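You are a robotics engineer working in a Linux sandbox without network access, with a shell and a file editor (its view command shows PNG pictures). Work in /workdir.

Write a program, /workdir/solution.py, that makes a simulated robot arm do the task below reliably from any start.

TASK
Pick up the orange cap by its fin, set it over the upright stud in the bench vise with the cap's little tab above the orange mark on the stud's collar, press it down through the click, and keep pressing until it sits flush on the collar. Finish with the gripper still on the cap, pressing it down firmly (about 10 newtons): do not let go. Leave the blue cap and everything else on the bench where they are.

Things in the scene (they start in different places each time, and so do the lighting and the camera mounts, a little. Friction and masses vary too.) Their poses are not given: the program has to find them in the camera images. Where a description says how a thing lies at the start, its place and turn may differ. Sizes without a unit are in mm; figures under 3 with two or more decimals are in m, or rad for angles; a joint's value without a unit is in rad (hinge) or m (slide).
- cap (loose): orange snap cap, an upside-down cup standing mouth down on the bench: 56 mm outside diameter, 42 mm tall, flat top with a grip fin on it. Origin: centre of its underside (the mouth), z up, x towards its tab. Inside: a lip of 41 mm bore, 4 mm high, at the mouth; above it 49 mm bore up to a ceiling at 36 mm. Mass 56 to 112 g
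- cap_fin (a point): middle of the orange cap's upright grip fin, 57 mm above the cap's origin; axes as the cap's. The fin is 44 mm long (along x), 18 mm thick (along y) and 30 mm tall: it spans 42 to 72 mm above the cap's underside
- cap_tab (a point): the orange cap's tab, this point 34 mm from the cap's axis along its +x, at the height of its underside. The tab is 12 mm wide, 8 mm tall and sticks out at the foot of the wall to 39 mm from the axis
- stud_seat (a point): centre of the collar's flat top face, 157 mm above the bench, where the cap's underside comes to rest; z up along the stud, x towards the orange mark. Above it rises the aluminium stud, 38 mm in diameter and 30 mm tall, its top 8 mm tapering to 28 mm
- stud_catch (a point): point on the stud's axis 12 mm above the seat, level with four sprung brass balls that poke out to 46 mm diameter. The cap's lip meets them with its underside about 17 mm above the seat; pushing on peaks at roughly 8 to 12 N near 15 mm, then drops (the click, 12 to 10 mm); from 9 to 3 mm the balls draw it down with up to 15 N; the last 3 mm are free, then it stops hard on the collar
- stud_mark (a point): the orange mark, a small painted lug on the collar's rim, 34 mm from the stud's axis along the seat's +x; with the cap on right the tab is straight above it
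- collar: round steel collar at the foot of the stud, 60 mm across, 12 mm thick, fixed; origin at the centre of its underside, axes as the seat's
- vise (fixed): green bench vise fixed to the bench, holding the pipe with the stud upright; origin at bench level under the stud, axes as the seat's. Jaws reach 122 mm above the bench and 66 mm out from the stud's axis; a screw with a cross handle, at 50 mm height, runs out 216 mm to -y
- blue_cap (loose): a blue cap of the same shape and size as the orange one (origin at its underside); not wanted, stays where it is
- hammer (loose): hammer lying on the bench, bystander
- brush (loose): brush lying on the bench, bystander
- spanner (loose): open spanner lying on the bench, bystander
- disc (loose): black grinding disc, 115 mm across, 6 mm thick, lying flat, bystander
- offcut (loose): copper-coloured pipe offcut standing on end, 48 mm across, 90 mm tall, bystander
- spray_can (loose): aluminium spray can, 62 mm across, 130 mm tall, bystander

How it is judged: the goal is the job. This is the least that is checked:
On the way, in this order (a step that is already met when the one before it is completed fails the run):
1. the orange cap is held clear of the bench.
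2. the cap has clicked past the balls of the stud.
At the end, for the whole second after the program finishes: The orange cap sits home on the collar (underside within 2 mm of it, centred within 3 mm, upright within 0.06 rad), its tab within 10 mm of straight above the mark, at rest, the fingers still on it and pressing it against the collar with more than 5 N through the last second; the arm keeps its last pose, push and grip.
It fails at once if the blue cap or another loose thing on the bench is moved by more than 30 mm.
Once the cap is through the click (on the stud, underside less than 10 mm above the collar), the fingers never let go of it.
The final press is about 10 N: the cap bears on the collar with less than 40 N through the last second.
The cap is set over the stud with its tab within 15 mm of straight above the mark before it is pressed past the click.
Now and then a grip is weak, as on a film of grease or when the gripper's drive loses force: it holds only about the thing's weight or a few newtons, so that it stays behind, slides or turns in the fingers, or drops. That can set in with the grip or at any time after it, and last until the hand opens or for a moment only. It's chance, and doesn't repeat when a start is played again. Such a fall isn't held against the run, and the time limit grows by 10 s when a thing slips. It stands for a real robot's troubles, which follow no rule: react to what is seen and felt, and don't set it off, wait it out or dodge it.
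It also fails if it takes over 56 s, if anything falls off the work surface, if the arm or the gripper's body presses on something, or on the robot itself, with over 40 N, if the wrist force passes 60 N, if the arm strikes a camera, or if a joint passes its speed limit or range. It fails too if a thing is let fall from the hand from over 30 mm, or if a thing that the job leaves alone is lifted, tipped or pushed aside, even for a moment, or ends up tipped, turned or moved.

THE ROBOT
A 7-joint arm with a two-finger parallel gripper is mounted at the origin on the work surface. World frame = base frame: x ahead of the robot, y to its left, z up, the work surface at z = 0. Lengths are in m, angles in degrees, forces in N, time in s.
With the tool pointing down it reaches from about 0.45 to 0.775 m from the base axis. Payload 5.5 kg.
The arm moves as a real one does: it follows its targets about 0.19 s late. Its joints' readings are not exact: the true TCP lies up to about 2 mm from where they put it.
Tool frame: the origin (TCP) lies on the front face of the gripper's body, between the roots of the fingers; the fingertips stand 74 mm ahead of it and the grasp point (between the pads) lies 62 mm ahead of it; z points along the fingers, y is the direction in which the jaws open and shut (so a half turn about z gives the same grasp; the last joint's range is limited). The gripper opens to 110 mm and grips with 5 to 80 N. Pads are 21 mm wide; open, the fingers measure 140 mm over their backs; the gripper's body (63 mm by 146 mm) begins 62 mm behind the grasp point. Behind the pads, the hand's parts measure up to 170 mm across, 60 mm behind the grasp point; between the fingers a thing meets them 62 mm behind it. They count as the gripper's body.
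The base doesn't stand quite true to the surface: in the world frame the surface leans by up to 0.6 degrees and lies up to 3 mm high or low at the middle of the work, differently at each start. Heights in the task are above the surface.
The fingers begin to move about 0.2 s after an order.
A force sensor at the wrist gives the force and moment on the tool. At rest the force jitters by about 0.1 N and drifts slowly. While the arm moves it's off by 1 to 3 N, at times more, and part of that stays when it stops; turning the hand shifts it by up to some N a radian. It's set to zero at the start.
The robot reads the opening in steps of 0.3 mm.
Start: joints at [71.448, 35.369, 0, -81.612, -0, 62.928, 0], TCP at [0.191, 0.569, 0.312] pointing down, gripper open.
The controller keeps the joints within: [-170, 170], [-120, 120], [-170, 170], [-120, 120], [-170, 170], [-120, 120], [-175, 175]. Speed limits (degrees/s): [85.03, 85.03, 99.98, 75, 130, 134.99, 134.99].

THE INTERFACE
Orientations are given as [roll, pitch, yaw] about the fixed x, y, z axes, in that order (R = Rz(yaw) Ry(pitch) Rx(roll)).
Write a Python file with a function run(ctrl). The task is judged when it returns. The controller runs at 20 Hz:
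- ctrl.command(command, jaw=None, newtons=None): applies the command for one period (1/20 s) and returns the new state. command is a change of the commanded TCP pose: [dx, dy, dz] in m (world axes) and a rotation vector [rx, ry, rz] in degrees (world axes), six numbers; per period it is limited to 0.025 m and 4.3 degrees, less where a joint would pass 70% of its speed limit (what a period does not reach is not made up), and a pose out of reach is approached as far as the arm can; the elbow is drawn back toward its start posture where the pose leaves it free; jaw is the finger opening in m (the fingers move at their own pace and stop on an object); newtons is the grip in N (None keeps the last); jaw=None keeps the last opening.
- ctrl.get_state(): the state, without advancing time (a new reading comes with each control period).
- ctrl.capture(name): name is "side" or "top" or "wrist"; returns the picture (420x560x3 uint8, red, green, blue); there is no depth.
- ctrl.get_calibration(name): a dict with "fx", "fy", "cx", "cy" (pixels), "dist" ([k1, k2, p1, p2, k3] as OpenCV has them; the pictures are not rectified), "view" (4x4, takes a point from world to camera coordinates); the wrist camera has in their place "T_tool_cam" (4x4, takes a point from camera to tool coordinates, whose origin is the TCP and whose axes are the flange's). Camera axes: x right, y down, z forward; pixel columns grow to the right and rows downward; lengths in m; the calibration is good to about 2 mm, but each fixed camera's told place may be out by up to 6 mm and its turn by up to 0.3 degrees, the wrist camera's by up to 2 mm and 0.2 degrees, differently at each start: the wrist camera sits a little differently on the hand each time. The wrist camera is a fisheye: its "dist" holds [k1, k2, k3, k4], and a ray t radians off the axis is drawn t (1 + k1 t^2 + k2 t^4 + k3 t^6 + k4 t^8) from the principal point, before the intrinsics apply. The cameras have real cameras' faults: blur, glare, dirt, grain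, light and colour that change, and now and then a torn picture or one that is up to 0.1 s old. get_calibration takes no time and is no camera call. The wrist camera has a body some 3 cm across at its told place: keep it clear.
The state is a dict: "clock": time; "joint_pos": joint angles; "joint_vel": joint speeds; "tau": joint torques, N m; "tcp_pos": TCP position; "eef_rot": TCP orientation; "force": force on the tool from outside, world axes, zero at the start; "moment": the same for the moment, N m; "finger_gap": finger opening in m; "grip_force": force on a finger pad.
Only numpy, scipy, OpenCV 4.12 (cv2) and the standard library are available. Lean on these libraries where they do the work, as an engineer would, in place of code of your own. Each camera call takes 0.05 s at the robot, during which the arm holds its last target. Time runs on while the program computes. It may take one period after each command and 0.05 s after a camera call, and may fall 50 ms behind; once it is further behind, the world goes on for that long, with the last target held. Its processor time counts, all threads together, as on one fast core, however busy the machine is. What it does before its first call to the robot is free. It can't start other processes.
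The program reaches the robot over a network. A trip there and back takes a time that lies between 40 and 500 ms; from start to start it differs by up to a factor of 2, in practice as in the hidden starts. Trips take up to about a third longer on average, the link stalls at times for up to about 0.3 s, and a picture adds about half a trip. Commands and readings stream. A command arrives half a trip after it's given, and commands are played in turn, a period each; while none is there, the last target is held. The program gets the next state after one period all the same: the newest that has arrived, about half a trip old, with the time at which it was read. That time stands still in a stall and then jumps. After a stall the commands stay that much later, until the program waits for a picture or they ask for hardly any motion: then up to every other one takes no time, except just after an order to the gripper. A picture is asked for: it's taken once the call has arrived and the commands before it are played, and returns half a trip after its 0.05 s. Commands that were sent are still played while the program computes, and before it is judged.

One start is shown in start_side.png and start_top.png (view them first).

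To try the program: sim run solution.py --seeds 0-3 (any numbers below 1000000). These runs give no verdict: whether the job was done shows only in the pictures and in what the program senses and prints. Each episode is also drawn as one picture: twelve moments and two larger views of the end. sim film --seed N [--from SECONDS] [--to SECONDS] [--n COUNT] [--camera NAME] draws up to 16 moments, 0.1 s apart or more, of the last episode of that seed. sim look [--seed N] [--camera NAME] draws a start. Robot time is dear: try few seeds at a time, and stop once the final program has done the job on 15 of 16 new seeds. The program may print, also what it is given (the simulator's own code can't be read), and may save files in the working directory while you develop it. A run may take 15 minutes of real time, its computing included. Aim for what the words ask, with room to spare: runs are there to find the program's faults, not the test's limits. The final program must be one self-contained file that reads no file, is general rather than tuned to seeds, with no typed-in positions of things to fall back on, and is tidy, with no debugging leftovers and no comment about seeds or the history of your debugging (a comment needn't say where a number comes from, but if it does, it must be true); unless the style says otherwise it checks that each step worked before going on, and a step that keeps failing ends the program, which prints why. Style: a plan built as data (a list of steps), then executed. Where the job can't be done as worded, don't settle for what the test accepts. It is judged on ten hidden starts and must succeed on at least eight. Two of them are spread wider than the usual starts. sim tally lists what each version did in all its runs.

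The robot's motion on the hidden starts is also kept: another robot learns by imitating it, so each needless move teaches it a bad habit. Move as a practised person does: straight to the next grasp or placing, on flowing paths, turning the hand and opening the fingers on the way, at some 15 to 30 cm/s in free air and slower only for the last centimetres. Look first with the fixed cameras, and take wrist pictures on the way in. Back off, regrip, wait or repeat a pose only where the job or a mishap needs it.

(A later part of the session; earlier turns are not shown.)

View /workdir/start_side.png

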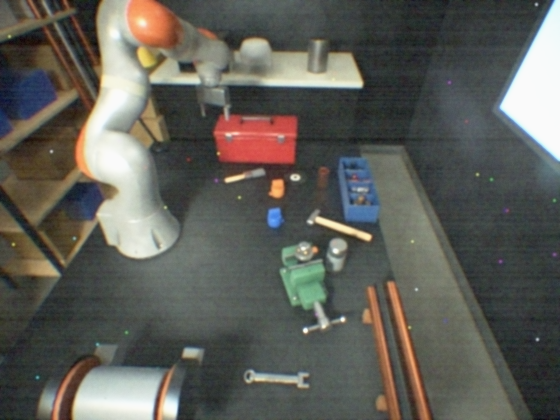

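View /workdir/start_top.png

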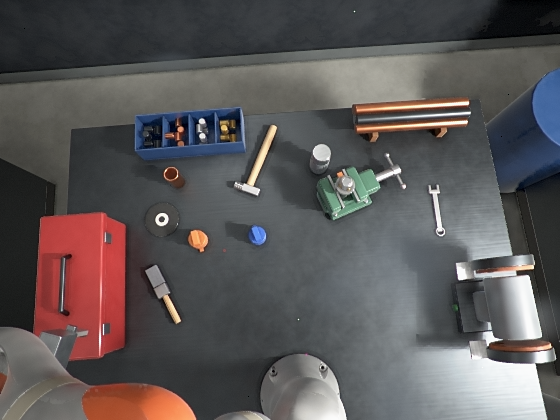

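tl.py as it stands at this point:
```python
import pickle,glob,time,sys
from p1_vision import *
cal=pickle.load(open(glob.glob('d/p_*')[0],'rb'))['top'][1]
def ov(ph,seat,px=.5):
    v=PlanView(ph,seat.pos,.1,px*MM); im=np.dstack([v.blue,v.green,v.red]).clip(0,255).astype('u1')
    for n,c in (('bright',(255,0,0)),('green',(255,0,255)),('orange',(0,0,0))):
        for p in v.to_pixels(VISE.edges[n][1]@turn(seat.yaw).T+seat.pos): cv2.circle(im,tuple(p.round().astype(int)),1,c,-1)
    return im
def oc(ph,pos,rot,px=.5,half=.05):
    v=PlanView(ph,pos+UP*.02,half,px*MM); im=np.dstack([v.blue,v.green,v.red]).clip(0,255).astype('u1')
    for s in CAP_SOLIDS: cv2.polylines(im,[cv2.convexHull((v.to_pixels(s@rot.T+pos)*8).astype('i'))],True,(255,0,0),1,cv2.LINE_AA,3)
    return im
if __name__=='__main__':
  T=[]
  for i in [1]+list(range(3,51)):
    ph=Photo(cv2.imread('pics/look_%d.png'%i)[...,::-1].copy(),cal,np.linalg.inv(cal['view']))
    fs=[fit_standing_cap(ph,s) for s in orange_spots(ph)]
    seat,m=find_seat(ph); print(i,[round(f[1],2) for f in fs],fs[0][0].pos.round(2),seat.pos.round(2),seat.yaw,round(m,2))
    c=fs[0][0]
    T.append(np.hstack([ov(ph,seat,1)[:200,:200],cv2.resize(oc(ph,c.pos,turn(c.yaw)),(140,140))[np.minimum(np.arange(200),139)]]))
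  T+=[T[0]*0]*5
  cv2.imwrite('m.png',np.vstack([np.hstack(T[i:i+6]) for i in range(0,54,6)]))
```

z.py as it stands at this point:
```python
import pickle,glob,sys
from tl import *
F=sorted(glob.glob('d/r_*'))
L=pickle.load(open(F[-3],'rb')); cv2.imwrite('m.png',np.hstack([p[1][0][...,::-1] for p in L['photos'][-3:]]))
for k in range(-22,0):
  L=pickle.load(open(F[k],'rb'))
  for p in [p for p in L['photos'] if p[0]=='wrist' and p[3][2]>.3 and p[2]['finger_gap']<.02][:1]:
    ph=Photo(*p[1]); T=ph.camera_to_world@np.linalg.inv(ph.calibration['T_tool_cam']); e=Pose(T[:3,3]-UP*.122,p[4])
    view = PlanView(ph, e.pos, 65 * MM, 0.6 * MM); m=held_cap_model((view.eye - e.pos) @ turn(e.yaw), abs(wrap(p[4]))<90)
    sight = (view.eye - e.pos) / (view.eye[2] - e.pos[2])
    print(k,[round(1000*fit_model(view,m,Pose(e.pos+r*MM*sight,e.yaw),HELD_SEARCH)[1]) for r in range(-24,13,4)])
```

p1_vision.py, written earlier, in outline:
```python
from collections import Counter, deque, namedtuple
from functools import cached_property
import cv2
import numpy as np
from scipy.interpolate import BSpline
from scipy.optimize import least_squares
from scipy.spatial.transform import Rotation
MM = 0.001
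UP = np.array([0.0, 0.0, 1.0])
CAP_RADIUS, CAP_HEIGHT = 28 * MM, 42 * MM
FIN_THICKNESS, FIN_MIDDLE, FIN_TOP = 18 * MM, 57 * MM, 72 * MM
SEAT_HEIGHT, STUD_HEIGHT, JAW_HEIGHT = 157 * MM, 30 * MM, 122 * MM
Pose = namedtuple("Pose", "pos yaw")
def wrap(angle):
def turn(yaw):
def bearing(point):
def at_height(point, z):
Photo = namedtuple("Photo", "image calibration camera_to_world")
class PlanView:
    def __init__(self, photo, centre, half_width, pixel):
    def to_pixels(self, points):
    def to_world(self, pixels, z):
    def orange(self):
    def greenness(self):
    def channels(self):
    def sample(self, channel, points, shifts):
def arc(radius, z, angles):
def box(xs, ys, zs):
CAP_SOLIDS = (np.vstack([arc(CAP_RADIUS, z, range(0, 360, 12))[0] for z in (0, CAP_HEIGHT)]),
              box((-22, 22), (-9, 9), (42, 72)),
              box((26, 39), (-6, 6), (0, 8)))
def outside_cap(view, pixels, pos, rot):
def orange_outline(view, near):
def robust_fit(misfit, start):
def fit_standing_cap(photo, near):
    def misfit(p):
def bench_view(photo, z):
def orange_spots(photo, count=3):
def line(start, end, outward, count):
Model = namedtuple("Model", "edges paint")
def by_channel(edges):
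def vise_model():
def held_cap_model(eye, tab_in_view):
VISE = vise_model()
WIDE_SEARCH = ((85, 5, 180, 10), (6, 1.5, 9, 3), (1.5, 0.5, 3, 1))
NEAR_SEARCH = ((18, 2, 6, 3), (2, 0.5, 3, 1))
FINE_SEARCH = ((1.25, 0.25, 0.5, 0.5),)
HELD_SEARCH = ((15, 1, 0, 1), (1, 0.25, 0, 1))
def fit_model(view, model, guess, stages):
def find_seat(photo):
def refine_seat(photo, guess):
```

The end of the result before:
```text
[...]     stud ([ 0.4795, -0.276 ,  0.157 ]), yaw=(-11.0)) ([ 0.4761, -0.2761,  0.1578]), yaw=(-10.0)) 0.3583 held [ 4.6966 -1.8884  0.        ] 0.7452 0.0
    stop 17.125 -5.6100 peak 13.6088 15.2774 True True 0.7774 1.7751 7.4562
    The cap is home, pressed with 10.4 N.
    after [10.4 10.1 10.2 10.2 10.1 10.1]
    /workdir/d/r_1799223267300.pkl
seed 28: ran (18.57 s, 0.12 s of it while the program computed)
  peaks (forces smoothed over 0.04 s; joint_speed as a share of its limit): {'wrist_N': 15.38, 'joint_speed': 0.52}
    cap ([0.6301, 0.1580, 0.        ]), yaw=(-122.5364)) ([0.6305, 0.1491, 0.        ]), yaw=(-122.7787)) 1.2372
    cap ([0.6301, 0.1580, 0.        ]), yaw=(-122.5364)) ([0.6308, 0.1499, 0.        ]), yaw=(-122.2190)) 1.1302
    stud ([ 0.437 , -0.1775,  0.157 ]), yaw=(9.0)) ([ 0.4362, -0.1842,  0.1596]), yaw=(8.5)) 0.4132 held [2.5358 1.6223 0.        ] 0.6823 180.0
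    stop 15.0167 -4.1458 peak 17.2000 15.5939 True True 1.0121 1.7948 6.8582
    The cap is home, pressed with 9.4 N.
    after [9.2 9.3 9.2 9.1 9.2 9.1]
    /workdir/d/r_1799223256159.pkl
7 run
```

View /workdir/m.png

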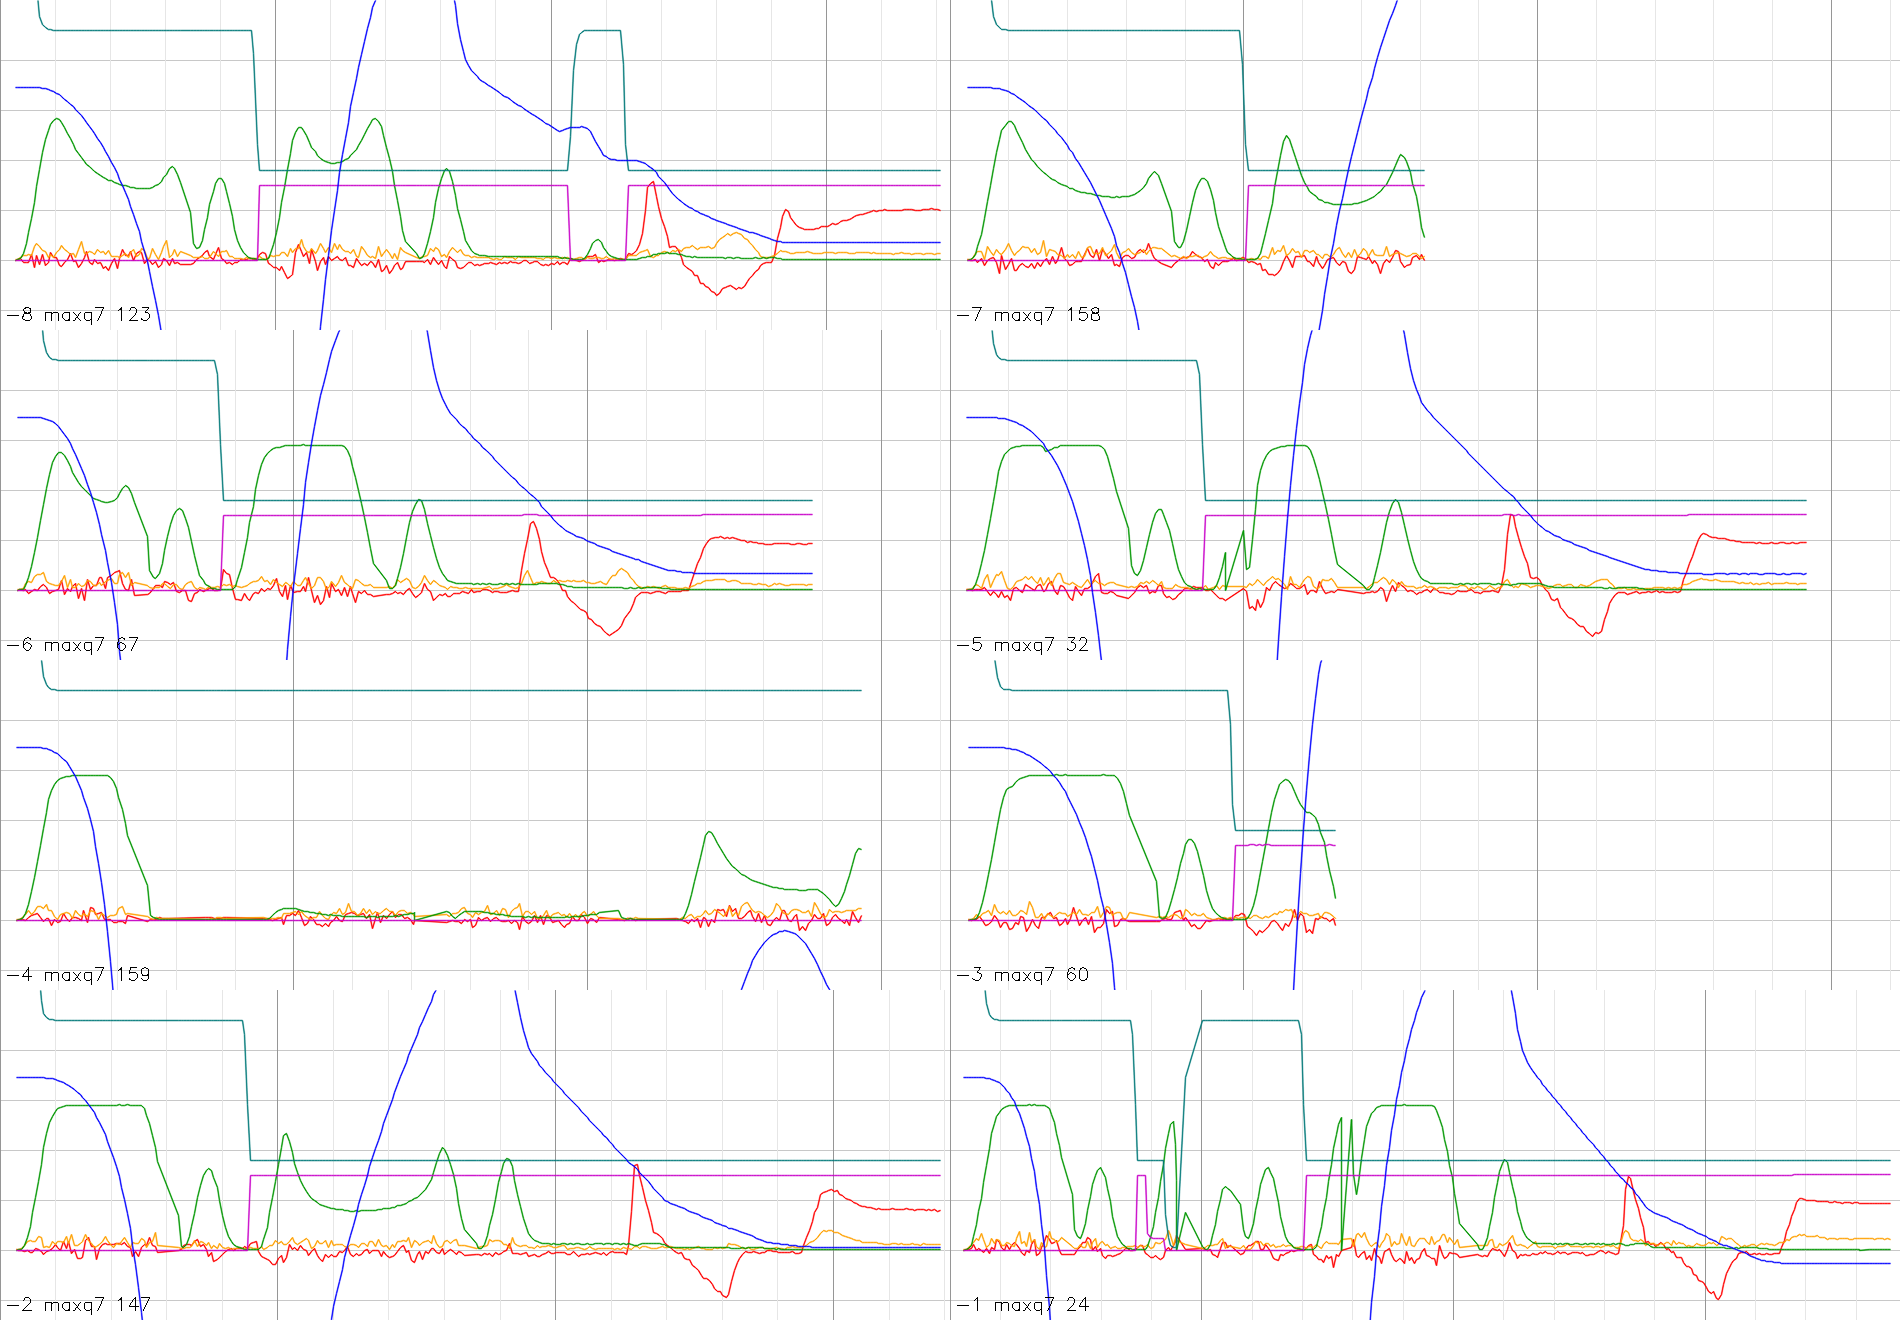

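```bash
cd /workdir; cat > z.py <<'E'
import pickle,glob,sys
from tl import *
F=sorted(glob.glob('d/r_*')); R=[]
for k,ii in ((-4,(0,1,6)),(-7,(0,1,2)),(-3,(0,1,3)),(-2,(0,1,3))):
    L=pickle.load(open(F[k],'rb')); R.append(np.hstack([L['photos'][i][1][0][...,::-1] for i in ii]))
cv2.imwrite('m.png',np.vstack(R))
E
python3 z.py
```

View /workdir/m.png

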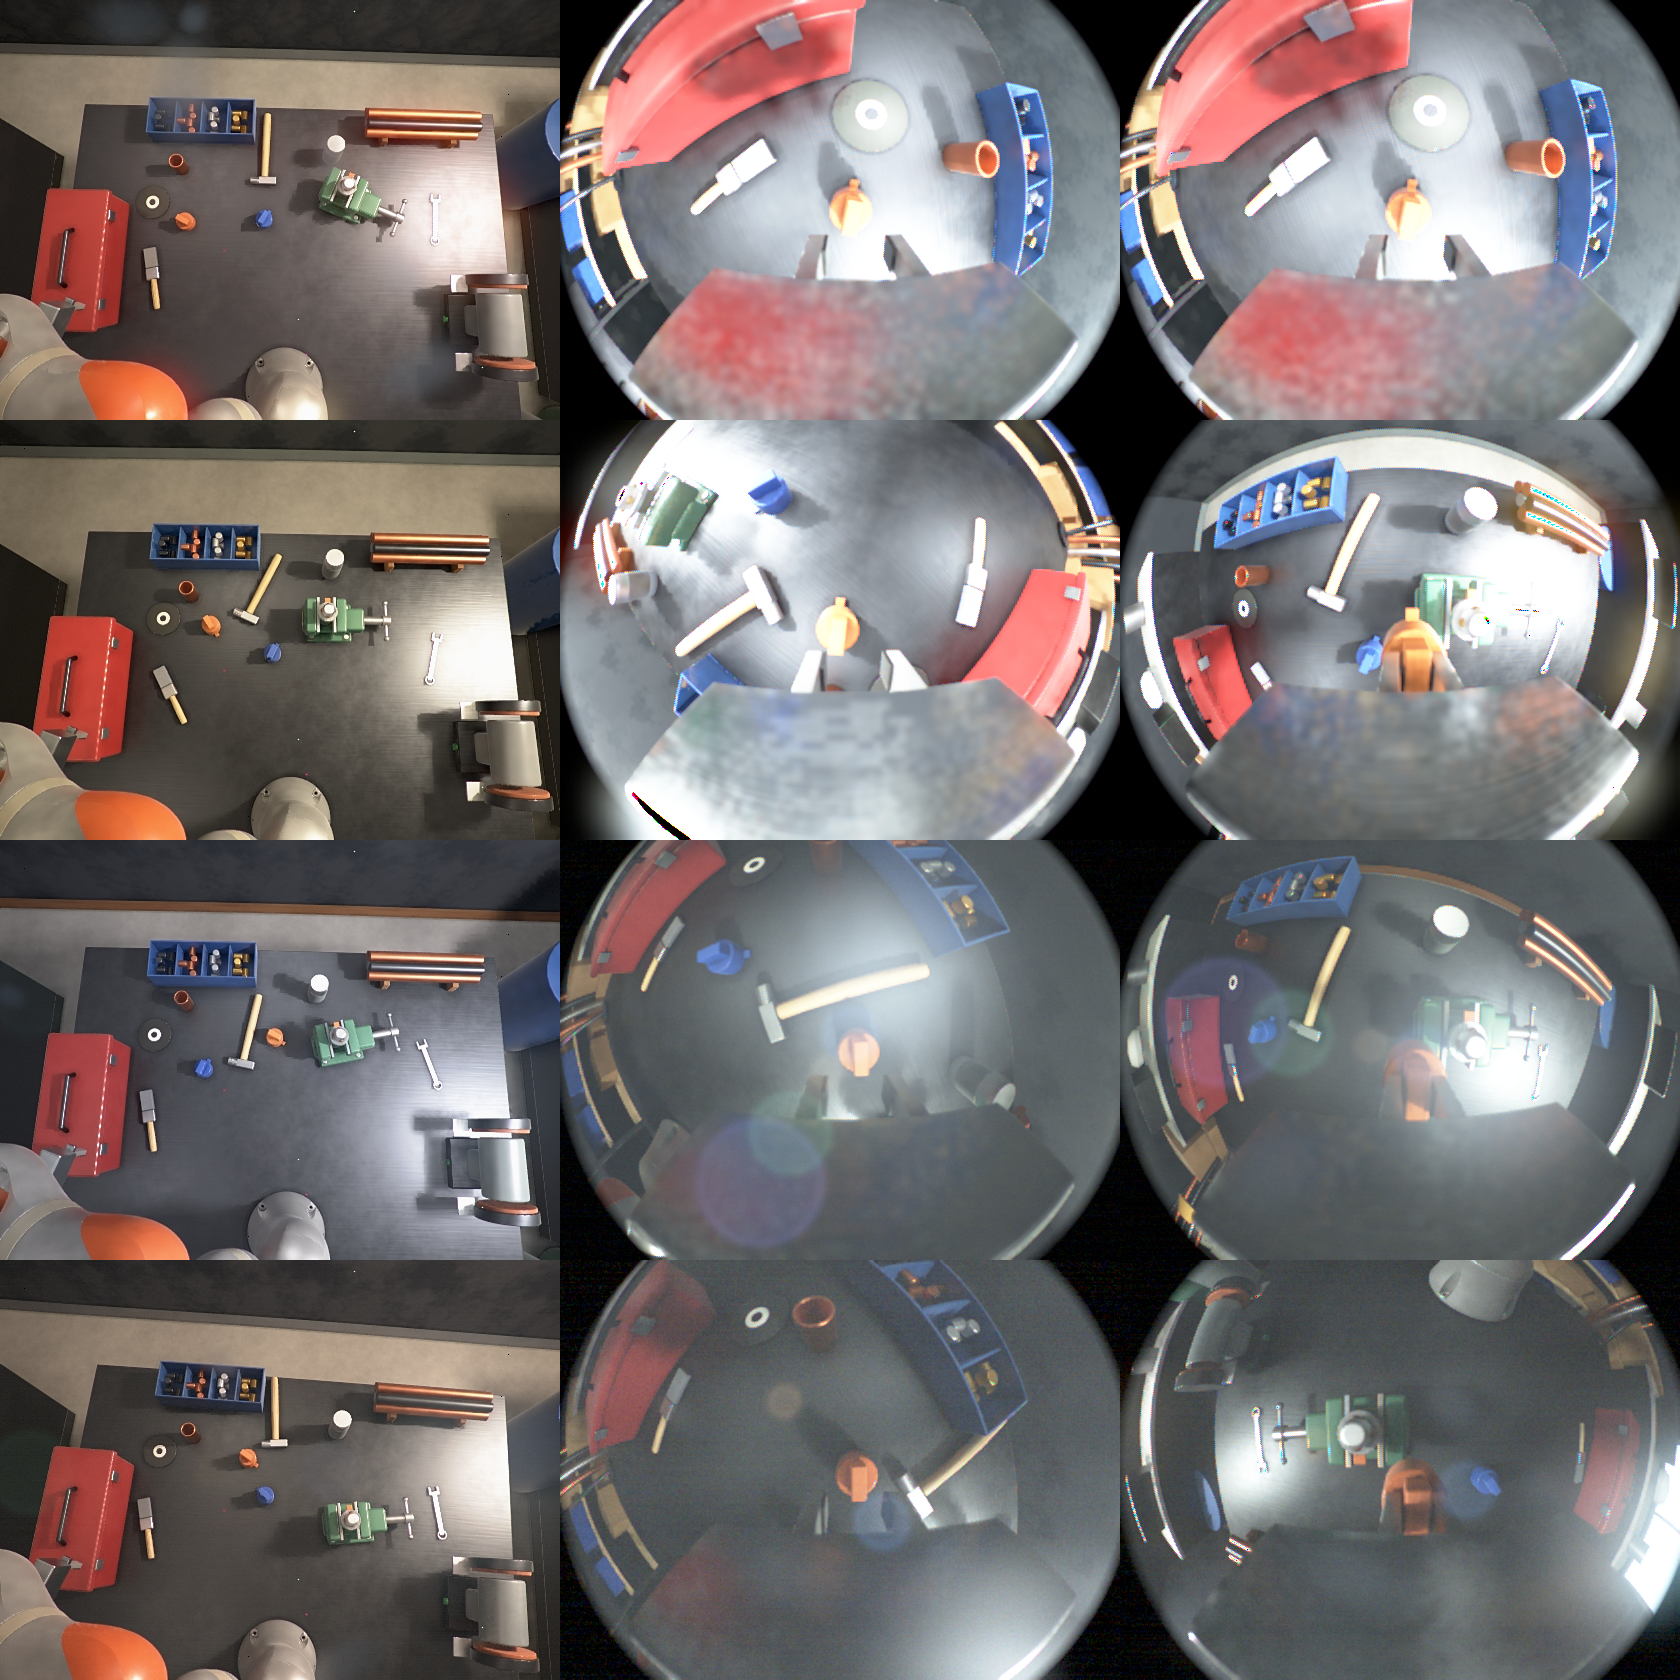

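```bash
cd /workdir; cat > z.py <<'E'
import pickle,glob,sys
from tl import *
import p1_vision as V
F=sorted(glob.glob('d/r_*')); R=[]
def ch(v,n,k=60): return cv2.cvtColor((v.channels[n]*k+(0 if n!='bright' else -k*13.5)).clip(0,255).astype('u1'),8)
for k in (-7,-3,5,3):
    L=pickle.load(open(F[k],'rb')); s,_=find_seat(Photo(*L['photos'][0][1])); p=[p for p in L['photos'] if p[0]=='wrist' and p[3][2]>.3][0]; ph=Photo(*p[1])
    s2,m=refine_seat(ph,s); print(k,s,s2,m); v=PlanView(ph,s2.pos,.1,.5*MM)
    R.append(np.hstack([ov(ph,s2)[:400,:400]]+[x[:400,:400] for x in (np.dstack([v.blue,v.green,v.red]).clip(0,255).astype('u1'),ch(v,'bright',70),ch(v,'green',150),ch(v,'orange',100))]))
r=[]
for k,i in ((-4,1),(-7,1),(-3,1),(-2,1),(-2,2)):
    L=pickle.load(open(F[k],'rb')); top=Photo(*L['photos'][0][1]); c,_=fit_standing_cap(top,next(orange_spots(top))); ph=Photo(*L['photos'][i][1]); c,m=fit_standing_cap(ph,c.pos)
    im=oc(ph,c.pos,turn(c.yaw),.375,.075); v=PlanView(ph,c.pos+UP*.02,.075,.375*MM)
    for q in orange_outline(v,c.pos).astype(int): cv2.circle(im,tuple(q),1,(0,0,0),-1)
    r.append(im[:400,:400])
R.append(np.hstack(r))
cv2.imwrite('m.png',np.vstack(R))
E
python3 z.py
```

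View /workdir/m.png

```text
-7 Pose(pos=array([ 0.6095, -0.0925,  0.157 ]), yaw=np.float64(0.0)) Pose(pos=array([ 0.61938925, -0.09795878,  0.15491057]), yaw=np.float64(0.0)) 0.11045454562998527
-3 Pose(pos=array([ 0.591 , -0.1445,  0.157 ]), yaw=np.float64(12.0)) Pose(pos=array([ 0.59922571, -0.14652628,  0.15628821]), yaw=np.float64(11.5)) 0.1328176773888129
5 Pose(pos=array([ 0.4505, -0.2825,  0.157 ]), yaw=np.float64(-23.0)) Pose(pos=array([ 0.44497123, -0.28669311,  0.15704272]), yaw=np.float64(-23.5)) 0.29666679273715035
3 Pose(pos=array([ 0.5225, -0.126 ,  0.157 ]), yaw=np.float64(-25.0)) Pose(pos=array([ 0.51779255, -0.12861731,  0.15911996]), yaw=np.float64(-24.0)) 0.21791079454495862
```

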